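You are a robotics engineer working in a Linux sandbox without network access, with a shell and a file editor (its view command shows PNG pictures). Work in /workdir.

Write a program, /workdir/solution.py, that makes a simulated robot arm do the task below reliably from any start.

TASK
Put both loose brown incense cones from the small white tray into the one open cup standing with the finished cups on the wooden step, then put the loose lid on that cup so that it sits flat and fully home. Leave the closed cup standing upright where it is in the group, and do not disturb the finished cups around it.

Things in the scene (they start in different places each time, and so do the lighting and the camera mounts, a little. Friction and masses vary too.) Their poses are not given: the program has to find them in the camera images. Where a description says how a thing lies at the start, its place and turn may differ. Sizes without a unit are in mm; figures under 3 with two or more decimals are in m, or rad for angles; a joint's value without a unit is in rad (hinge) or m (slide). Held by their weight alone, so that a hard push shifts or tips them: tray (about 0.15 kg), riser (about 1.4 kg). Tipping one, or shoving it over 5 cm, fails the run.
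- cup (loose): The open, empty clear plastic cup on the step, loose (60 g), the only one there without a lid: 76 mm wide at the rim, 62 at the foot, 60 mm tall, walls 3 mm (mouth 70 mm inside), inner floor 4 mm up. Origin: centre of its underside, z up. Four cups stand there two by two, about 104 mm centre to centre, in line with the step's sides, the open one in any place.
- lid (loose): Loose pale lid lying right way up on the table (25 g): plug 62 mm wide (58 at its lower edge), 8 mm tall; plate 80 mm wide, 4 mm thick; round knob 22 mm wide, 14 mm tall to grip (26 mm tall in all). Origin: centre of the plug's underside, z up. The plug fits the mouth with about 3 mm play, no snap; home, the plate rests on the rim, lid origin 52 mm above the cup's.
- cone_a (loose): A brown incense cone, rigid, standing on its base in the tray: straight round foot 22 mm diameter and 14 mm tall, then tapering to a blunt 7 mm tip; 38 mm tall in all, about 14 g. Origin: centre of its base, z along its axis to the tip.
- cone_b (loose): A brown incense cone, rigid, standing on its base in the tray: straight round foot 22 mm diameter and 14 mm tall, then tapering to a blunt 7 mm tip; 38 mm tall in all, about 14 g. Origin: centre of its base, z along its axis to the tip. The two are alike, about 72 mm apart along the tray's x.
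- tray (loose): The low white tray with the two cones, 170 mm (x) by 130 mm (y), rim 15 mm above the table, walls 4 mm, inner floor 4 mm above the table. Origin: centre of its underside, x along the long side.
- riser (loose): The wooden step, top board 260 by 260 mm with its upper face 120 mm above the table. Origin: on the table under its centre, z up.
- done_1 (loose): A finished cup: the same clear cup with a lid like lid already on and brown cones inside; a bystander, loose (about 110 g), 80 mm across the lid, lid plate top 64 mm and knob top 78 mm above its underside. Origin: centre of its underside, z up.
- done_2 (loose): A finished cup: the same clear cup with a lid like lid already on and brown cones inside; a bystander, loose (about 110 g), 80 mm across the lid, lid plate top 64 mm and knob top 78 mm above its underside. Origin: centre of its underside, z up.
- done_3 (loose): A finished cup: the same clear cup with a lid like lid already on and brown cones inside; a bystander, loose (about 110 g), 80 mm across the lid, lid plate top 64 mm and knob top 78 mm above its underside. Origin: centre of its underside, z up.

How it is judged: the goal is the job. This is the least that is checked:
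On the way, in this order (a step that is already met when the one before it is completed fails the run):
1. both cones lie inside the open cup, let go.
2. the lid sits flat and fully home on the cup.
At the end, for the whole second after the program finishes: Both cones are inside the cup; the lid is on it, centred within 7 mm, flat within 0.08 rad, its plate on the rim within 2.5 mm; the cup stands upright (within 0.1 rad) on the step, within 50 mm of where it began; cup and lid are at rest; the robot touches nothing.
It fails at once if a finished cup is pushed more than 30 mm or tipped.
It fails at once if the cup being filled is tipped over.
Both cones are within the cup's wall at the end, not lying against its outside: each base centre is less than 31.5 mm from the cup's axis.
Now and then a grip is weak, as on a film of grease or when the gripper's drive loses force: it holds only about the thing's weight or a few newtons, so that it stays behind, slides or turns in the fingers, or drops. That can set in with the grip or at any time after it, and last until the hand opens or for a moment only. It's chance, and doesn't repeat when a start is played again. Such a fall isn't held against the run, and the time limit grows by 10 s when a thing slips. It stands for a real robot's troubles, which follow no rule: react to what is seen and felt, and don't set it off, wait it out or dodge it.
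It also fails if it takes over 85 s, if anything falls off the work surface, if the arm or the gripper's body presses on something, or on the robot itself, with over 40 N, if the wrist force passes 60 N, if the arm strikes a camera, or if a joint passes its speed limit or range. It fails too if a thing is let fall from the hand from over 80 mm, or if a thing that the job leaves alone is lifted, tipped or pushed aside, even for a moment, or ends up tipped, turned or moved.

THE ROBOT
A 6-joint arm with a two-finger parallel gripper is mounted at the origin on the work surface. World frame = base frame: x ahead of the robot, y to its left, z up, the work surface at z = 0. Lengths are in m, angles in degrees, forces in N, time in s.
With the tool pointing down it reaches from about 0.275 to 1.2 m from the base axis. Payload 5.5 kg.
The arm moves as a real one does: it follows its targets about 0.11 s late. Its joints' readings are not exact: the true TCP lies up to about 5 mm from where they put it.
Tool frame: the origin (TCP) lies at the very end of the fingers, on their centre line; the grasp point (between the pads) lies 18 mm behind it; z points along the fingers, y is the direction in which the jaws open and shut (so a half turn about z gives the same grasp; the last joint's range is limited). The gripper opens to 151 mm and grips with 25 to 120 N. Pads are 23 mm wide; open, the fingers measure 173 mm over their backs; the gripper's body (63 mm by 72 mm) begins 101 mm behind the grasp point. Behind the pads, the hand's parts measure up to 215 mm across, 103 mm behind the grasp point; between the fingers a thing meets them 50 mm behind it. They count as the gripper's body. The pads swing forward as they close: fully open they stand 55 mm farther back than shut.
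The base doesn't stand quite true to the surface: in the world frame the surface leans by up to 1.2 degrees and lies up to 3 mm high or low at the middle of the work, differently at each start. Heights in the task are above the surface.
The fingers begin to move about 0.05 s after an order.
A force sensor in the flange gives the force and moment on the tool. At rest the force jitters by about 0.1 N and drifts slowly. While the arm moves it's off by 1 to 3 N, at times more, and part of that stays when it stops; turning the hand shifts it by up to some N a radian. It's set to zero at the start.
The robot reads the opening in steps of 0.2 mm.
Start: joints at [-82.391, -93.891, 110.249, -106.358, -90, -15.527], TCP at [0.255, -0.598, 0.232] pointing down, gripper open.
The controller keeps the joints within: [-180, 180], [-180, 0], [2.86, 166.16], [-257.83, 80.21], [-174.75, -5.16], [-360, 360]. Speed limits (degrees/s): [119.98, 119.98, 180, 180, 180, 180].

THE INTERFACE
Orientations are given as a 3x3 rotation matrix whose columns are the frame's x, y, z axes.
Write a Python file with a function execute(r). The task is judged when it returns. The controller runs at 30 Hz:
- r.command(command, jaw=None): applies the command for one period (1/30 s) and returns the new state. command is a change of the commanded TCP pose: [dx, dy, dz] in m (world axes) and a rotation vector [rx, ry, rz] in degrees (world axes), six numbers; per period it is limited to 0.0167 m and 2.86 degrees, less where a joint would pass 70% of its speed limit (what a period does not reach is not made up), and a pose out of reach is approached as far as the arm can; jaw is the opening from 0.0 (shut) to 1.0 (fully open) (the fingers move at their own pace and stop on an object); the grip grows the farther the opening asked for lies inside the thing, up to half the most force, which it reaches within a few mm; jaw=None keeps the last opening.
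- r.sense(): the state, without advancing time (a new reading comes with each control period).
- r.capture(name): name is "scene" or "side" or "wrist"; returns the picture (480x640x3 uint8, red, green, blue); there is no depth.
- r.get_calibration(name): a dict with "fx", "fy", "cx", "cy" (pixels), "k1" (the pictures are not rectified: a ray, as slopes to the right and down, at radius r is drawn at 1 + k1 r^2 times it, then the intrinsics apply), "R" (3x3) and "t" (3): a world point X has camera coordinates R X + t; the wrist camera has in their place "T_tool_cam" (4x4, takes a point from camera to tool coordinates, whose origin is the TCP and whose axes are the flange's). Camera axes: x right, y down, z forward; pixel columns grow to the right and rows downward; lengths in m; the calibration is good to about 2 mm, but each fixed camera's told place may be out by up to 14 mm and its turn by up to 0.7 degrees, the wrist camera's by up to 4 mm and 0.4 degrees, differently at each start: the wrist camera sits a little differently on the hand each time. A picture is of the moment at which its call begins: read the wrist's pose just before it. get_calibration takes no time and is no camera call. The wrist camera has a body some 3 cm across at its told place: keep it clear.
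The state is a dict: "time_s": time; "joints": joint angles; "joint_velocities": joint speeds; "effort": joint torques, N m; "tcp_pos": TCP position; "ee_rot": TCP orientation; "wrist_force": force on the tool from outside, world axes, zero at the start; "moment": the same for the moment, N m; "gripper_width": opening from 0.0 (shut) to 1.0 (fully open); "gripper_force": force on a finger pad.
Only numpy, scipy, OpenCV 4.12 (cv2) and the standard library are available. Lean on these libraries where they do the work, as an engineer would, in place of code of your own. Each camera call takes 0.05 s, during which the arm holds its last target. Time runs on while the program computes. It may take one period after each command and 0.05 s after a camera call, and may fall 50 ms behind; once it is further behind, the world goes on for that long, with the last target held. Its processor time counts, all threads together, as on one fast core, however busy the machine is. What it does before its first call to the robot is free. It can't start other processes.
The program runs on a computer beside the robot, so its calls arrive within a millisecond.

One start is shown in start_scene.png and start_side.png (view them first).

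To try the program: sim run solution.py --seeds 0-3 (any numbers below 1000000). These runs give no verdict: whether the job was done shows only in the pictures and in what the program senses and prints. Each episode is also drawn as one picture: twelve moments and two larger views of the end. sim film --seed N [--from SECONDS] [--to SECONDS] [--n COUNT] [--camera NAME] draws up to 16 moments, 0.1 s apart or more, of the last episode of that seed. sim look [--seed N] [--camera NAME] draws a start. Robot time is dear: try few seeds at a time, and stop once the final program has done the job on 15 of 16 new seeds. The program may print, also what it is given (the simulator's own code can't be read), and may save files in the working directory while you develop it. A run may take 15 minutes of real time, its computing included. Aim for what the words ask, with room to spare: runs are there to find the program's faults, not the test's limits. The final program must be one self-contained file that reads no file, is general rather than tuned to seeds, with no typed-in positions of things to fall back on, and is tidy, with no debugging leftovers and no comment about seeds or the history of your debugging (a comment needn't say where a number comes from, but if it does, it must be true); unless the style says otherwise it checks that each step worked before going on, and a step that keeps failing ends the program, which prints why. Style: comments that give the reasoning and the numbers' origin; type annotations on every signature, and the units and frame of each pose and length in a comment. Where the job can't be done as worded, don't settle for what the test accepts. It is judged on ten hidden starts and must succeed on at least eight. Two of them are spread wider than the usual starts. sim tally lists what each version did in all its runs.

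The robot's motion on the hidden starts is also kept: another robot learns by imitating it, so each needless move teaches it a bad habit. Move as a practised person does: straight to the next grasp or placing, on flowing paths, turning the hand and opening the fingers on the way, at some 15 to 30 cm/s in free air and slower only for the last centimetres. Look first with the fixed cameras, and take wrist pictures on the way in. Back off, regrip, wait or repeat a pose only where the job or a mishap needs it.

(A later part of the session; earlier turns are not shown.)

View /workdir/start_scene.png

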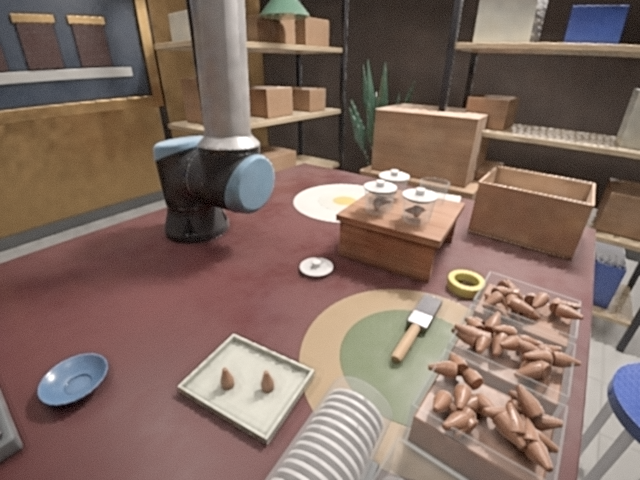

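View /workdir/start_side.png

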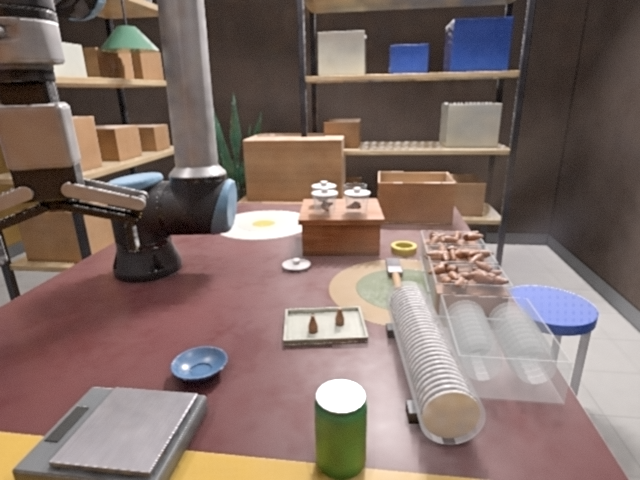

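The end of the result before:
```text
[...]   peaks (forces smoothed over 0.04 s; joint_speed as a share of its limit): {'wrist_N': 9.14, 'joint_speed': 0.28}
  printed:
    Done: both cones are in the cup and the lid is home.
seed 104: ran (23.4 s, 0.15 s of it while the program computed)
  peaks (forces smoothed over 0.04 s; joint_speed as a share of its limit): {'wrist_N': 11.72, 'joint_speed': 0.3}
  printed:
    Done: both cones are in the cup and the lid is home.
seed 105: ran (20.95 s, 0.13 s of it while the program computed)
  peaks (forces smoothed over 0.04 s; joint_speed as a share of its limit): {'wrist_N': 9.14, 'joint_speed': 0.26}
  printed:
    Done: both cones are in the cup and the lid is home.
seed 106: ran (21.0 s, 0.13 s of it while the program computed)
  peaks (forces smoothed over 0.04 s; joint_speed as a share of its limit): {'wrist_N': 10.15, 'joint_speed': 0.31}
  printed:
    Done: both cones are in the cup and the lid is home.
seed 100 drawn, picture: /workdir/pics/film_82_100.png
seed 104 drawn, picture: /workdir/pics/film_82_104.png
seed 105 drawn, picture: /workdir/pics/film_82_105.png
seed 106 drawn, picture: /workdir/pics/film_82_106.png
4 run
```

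```bash
cd /workdir && sim film --seed 104 --from 17 --to 23.4 --n 8 --camera wrist; cat > ends.py <<'E'
import sys,glob,cv2,numpy as np,os
L=[]
for s in sys.argv[1:]:
    f=max(glob.glob(f'pics/film_*_{s}.png'),key=os.path.getmtime); im=cv2.imread(f)
    w=im[675:,:600]; sd=cv2.resize(im[815:995,800:1040],(600,450),interpolation=cv2.INTER_CUBIC)
    x=np.hstack([w[:450],sd]); cv2.putText(x,s,(10,60),0,1.2,(0,255,255),3); L.append(cv2.resize(x,None,fx=.8,fy=.8))
if len(L)%2: L.append(0*L[0])
cv2.imwrite('m.png',np.vstack([np.hstack(L[i:i+2]) for i in range(0,len(L),2)]))
E
ls -t pics | head -3
```

```text
picture: /workdir/pics/part_2_104.png
part_2_104.png
film_82_106.png
film_82_105.png
```

View /workdir/pics/part_2_104.png

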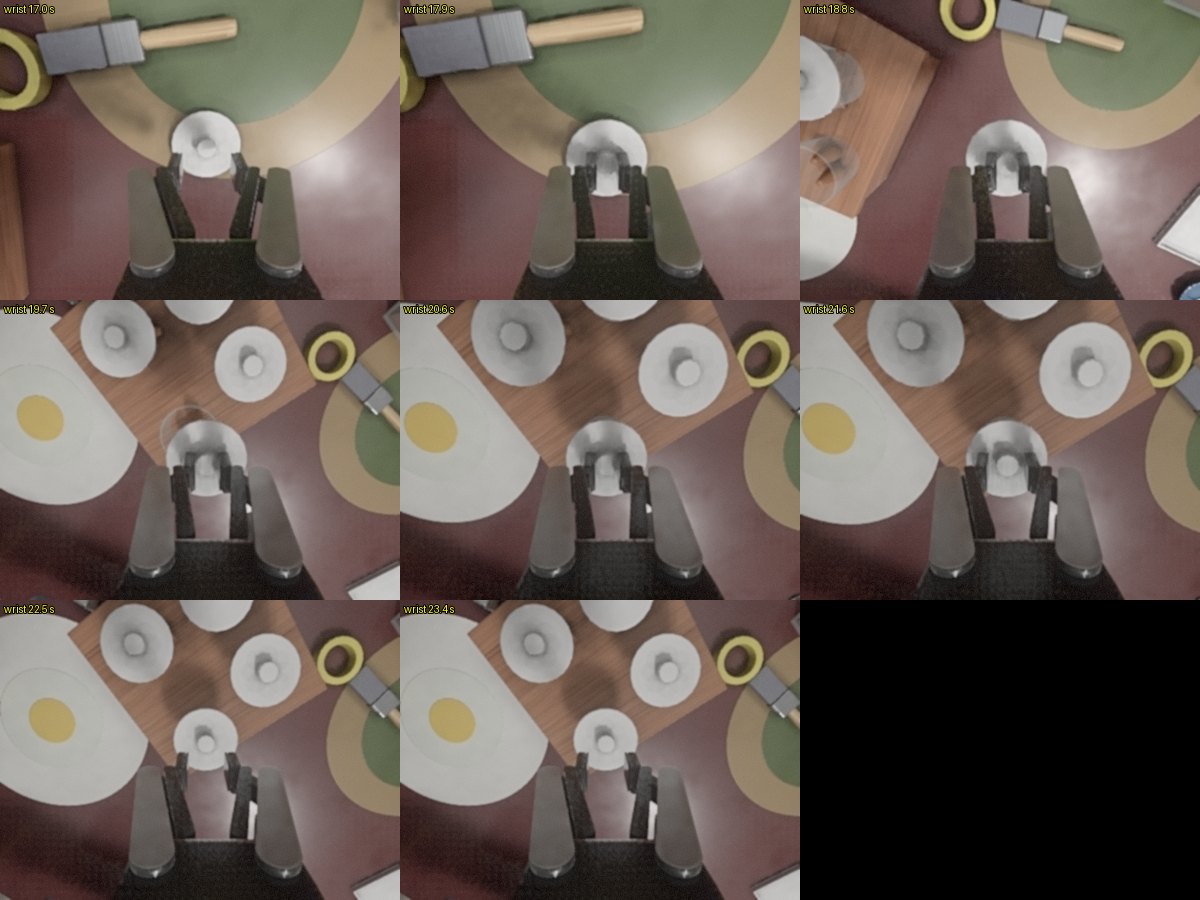

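```bash
cd /workdir && sim run solution.py --seeds 107-110 | grep -v drawn; python ends.py 100 104 105 106 107 108 109 110
```

View /workdir/m.png

```text
seed 107: ran (21.22 s, 0.11 s of it while the program computed)
  peaks (forces smoothed over 0.04 s; joint_speed as a share of its limit): {'wrist_N': 8.64, 'joint_speed': 0.27}
  printed:
    Done: both cones are in the cup and the lid is home.
seed 108: ran (23.8 s, 0.15 s of it while the program computed)
  peaks (forces smoothed over 0.04 s; joint_speed as a share of its limit): {'wrist_N': 10.37, 'joint_speed': 0.29}
  printed:
    Done: both cones are in the cup and the lid is home.
seed 109: ran (27.12 s, 0.12 s of it while the program computed)
  peaks (forces smoothed over 0.04 s; joint_speed as a share of its limit): {'wrist_N': 9.82, 'joint_speed': 0.26}
  printed:
    3.2 s, cone 1: it slipped from the fingers
    Done: both cones are in the cup and the lid is home.
seed 110: ran (20.78 s, 0.13 s of it while the program computed)
  peaks (forces smoothed over 0.04 s; joint_speed as a share of its limit): {'wrist_N': 9.64, 'joint_speed': 0.3}
  printed:
    Done: both cones are in the cup and the lid is home.
4 run
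```

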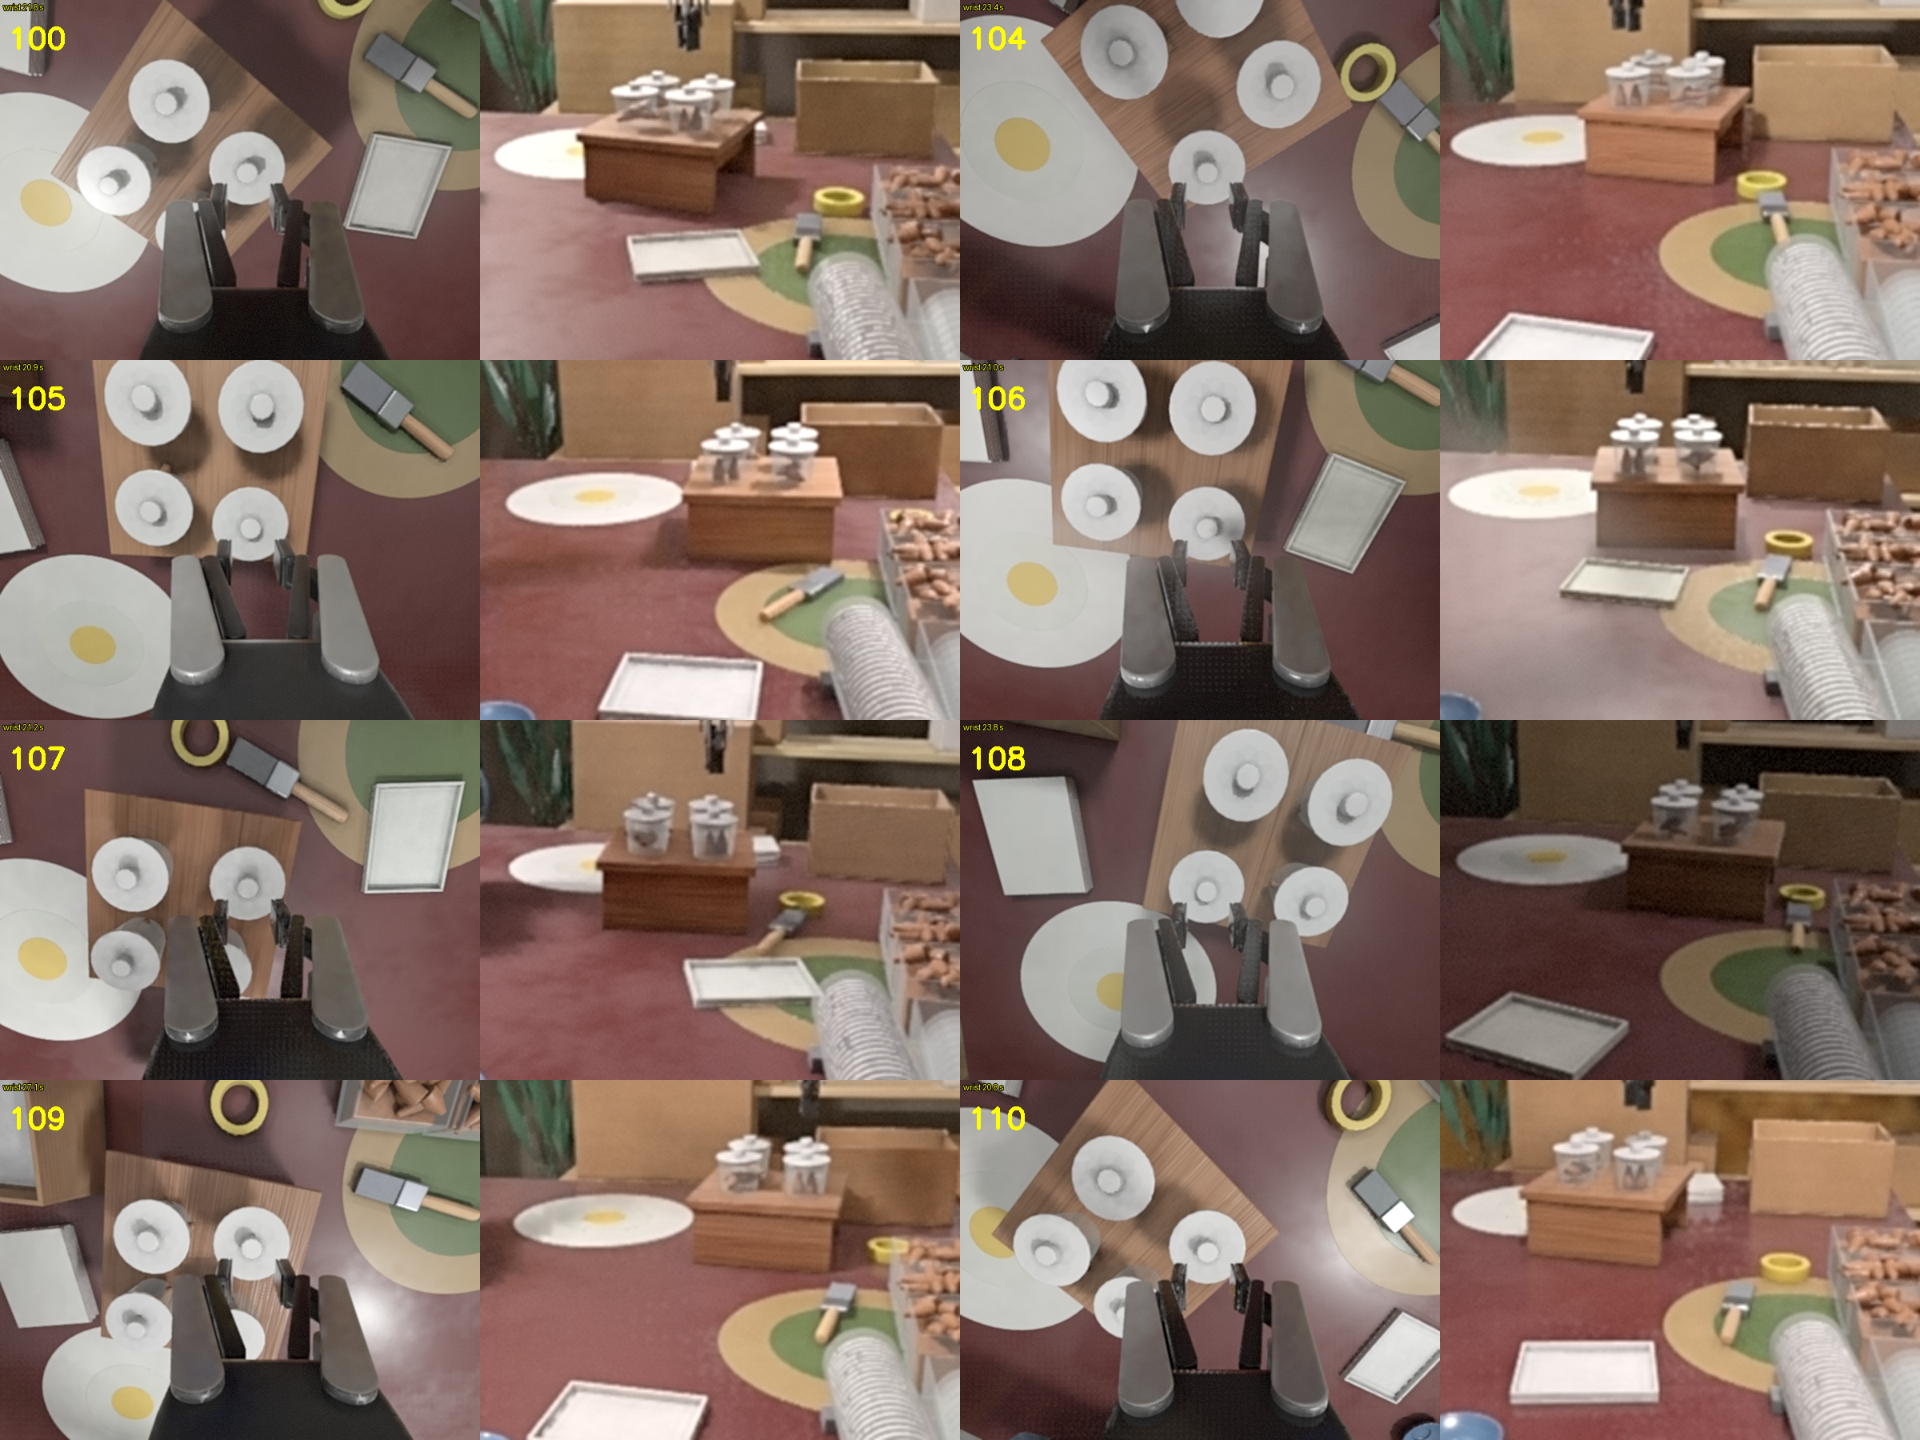

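```bash
cd /workdir && sim run solution.py --seeds 111-114 | grep -v drawn
```

```text
seed 111: ran (23.71 s, 0.12 s of it while the program computed)
  peaks (forces smoothed over 0.04 s; joint_speed as a share of its limit): {'wrist_N': 9.77, 'joint_speed': 0.37}
  printed:
    Done: both cones are in the cup and the lid is home.
seed 112: ran (22.23 s, 0.15 s of it while the program computed)
  peaks (forces smoothed over 0.04 s; joint_speed as a share of its limit): {'wrist_N': 9.4, 'joint_speed': 0.28}
  printed:
    Done: both cones are in the cup and the lid is home.
seed 113: ran (23.24 s, 0.19 s of it while the program computed)
  peaks (forces smoothed over 0.04 s; joint_speed as a share of its limit): {'wrist_N': 10.24, 'joint_speed': 0.33}
  printed:
    Done: both cones are in the cup and the lid is home.
seed 114: ran (23.09 s, 0.11 s of it while the program computed)
  peaks (forces smoothed over 0.04 s; joint_speed as a share of its limit): {'wrist_N': 10.43, 'joint_speed': 0.39}
  printed:
    Done: both cones are in the cup and the lid is home.
4 run
```

```bash
cd /workdir && sim run solution.py --seeds 115-119 | grep -v drawn; python ends.py 111 112 113 114 115 116 117 118 119; sim tally | tail -3
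```

View /workdir/m.png

```text
seed 115: ran (22.95 s, 0.13 s of it while the program computed)
  peaks (forces smoothed over 0.04 s; joint_speed as a share of its limit): {'wrist_N': 9.32, 'joint_speed': 0.35}
  printed:
    1.9 s, cone 1: it is not where it was expected
    Done: both cones are in the cup and the lid is home.
seed 116: ran (22.17 s, 0.16 s of it while the program computed)
  peaks (forces smoothed over 0.04 s; joint_speed as a share of its limit): {'wrist_N': 10.01, 'joint_speed': 0.27}
  printed:
    Done: both cones are in the cup and the lid is home.
seed 117: ran (23.59 s, 0.26 s of it while the program computed)
  peaks (forces smoothed over 0.04 s; joint_speed as a share of its limit): {'wrist_N': 9.62, 'joint_speed': 0.32}
  printed:
    Done: both cones are in the cup and the lid is home.
seed 118: ran (23.27 s, 0.15 s of it while the program computed)
  peaks (forces smoothed over 0.04 s; joint_speed as a share of its limit): {'wrist_N': 9.48, 'joint_speed': 0.26}
  printed:
    Done: both cones are in the cup and the lid is home.
seed 119: ran (21.67 s, 0.15 s of it while the program computed)
  peaks (forces smoothed over 0.04 s; joint_speed as a share of its limit): {'wrist_N': 10.39, 'joint_speed': 0.28}
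  printed:
    Done: both cones are in the cup and the lid is home.
5 run
version 9, dev.py: 14 runs, on seeds 13-20,100,103; peak wrist force 23 N, highest fall 176 mm, largest shift of a thing to be left alone 6 mm
version 10, solution.py: 4 runs, on seeds 100-103; peak wrist force 11 N, highest fall 12 mm, largest shift of a thing to be left alone 1 mm
version 11, solution.py as it stands: 17 runs, on seeds 100,104-119; peak wrist force 12 N, highest fall 12 mm, largest shift of a thing to be left alone 7 mm
```

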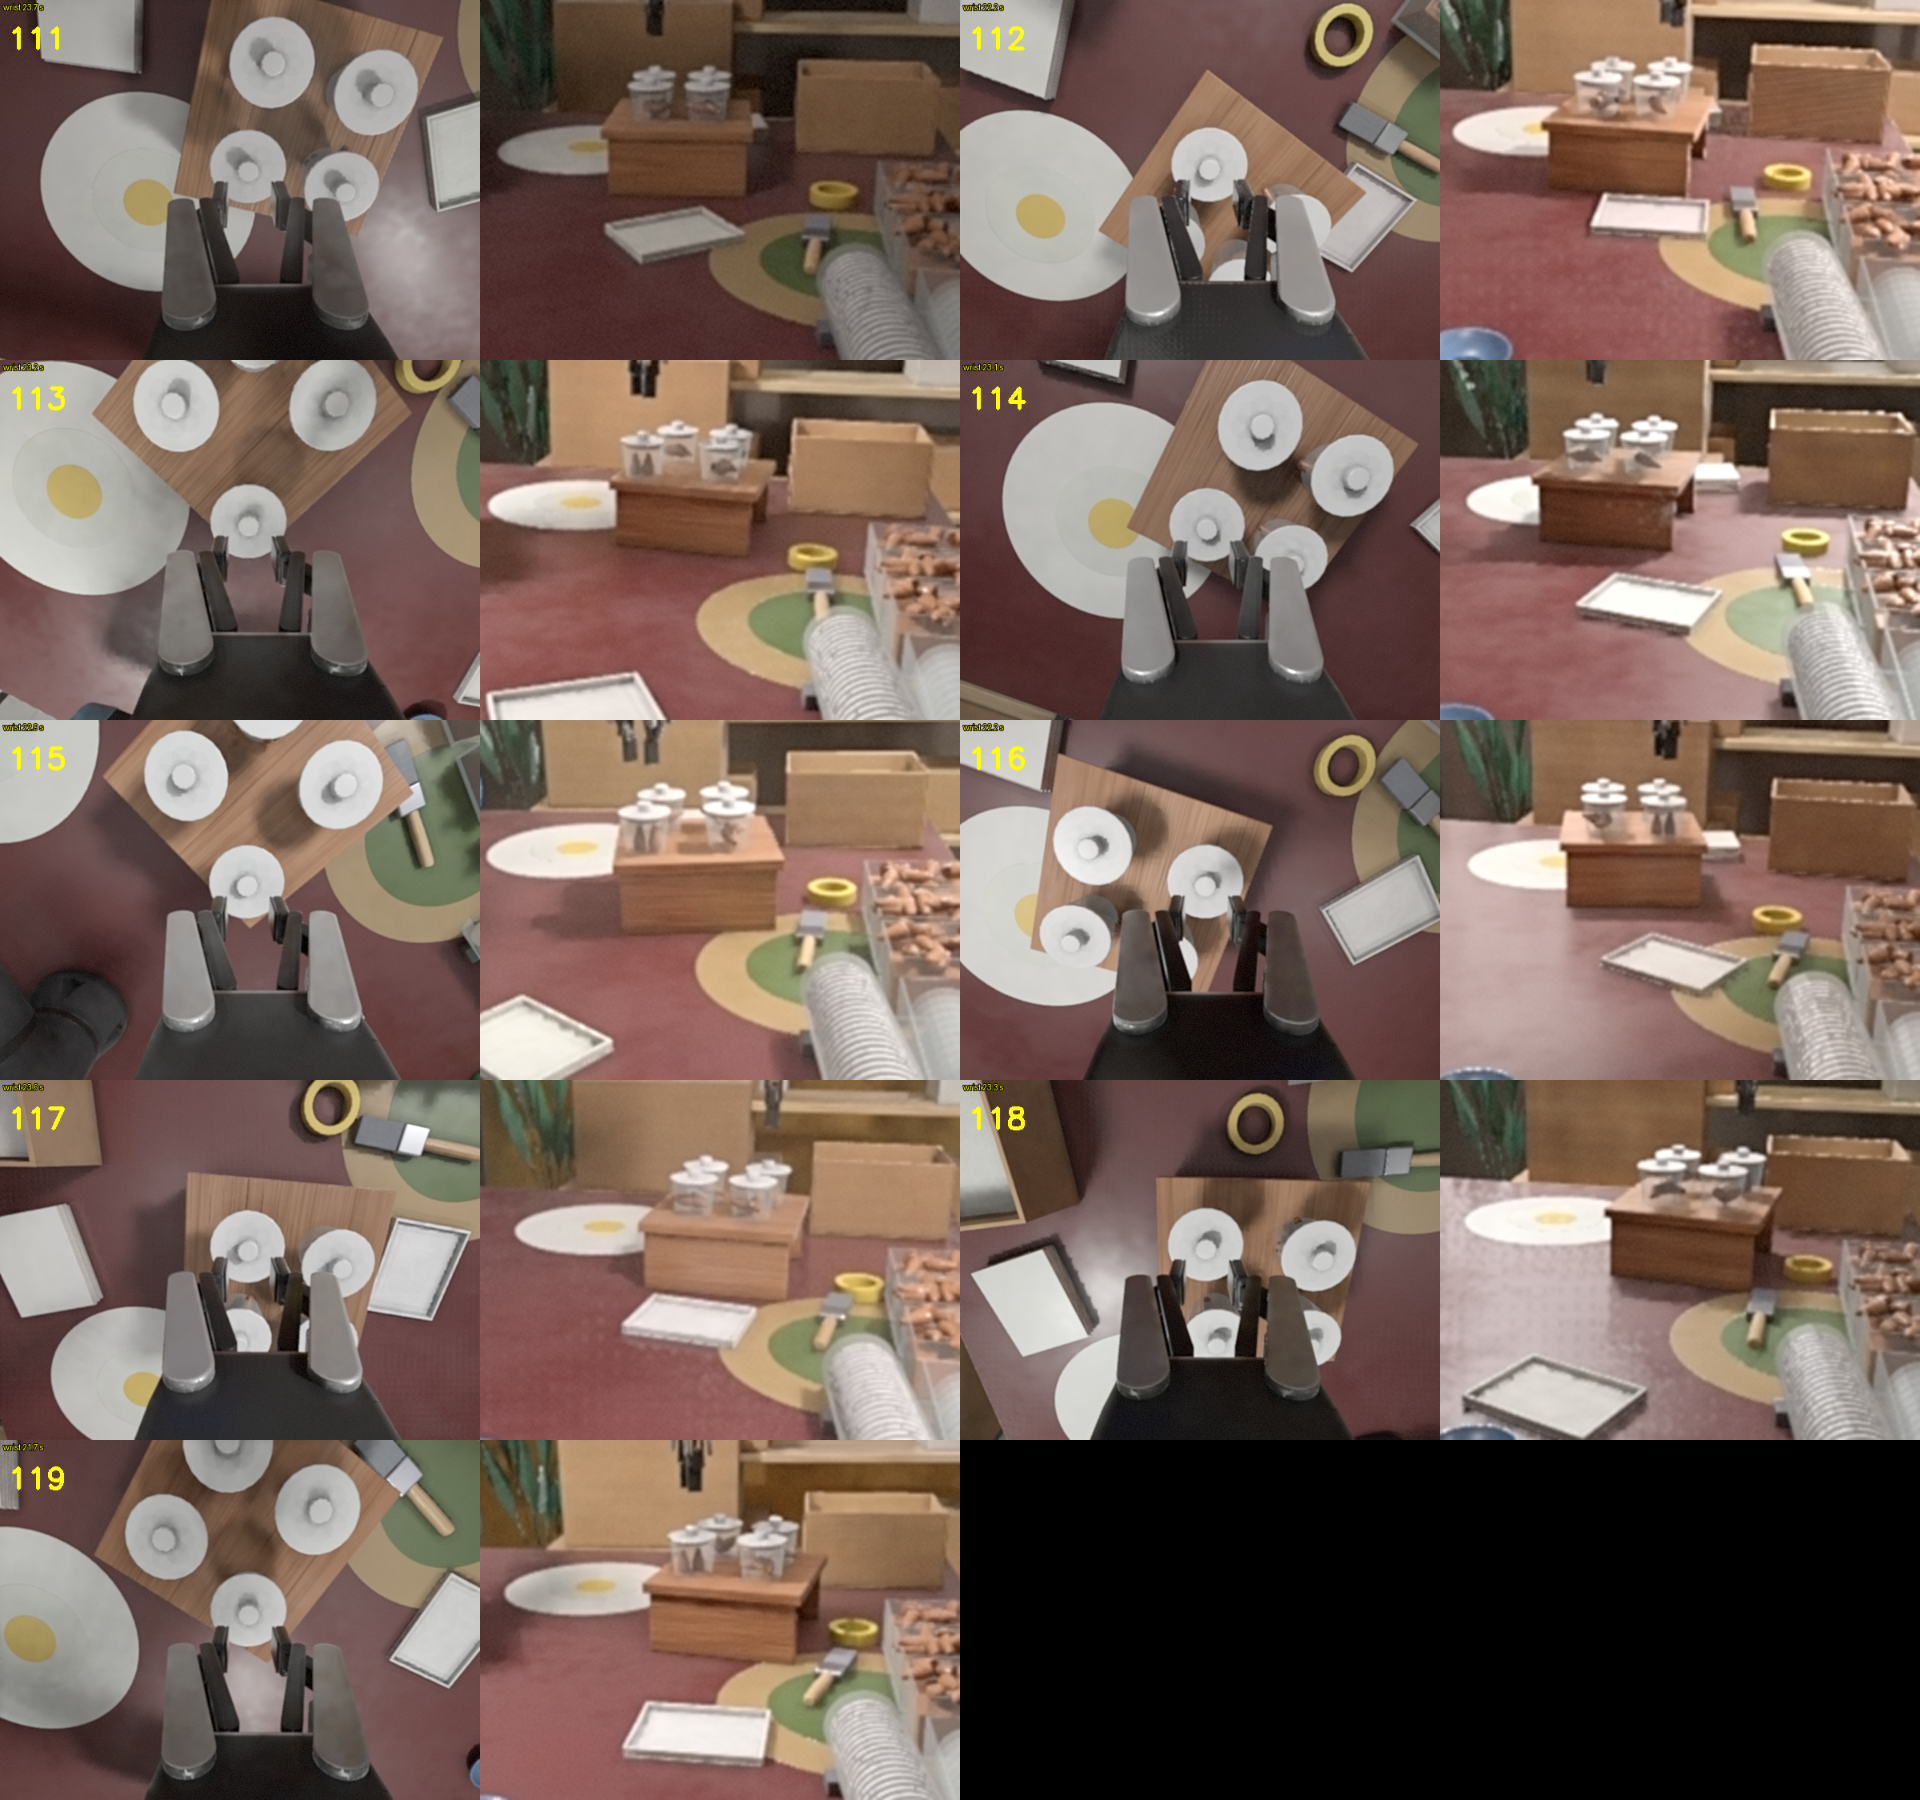

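```bash
cd /workdir && sim tally --help 2>&1 | head; sim film --seed 109 --from 0 --to 27 --n 2 --camera scene; python -c "
import cv2,glob,os
f=max(glob.glob('pics/part_*'),key=os.path.getmtime); print(f,cv2.imread(f).shape)"; echo '{"v":1}' > cfg.json; sim run dev.py --seeds 115; sim tally | tail -1
```

```text
usage: sim tally [-h] [program]

positional arguments:
  program

options:
  -h, --help  show this help message and exit
picture: /workdir/pics/part_3_109.png
pics/part_3_109.png (450, 1200, 3)
seed 115: ran (22.86 s, 0.24 s of it while the program computed)
  peaks (forces smoothed over 0.04 s; joint_speed as a share of its limit): {'wrist_N': 9.41, 'joint_speed': 0.35}
  printed:
      add warmth False [ 382. -353.    4.] 0
      add warmth False [ 350. -315.    4.] 0
      add warmth False [ 382. -349.    4.] 0
      add warmth False [ 350. -311.    4.] 0
      add warmth True [ 376.8 -342.5    1.5] 1
      add warmth False [ 346. -307.    4.] 0
    2.0 s, cone 1: it is not where it was expected
      fit_cone 0.87 [ 0.377 -0.343 -0.001] None
      creep True 5.2
      add paleness True [446.5  81.7 179.2] 1
      add paleness True [447.   82.  179.3] 1
      new_in_cup 0.32
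      add warmth True [ 344.8 -306.8    3.6] 1
      add warmth True [ 345.9 -306.1    7.4] 2
      add warmth True [ 346.  -306.     8.3] 3
      add paleness True [446.9  81.9 179.5] 1
      add paleness True [576.  -90.7  13.4] 1
      add paleness True [575.4 -90.3  11.4] 1
      add paleness True [447.2  81.6 179.9] 1
      creep True 3.7
      add paleness True [447.6  81.1 183.2] 1
      home? off 0.6 dz -0.8
    Done: both cones are in the cup and the lid is home.
    rec 33
seed 115 drawn, picture: /workdir/pics/film_96_115.png
1 run
version 11, solution.py as it stands: 17 runs, on seeds 100,104-119; peak wrist force 12 N, highest fall 12 mm, largest shift of a thing to be left alone 7 mm
```

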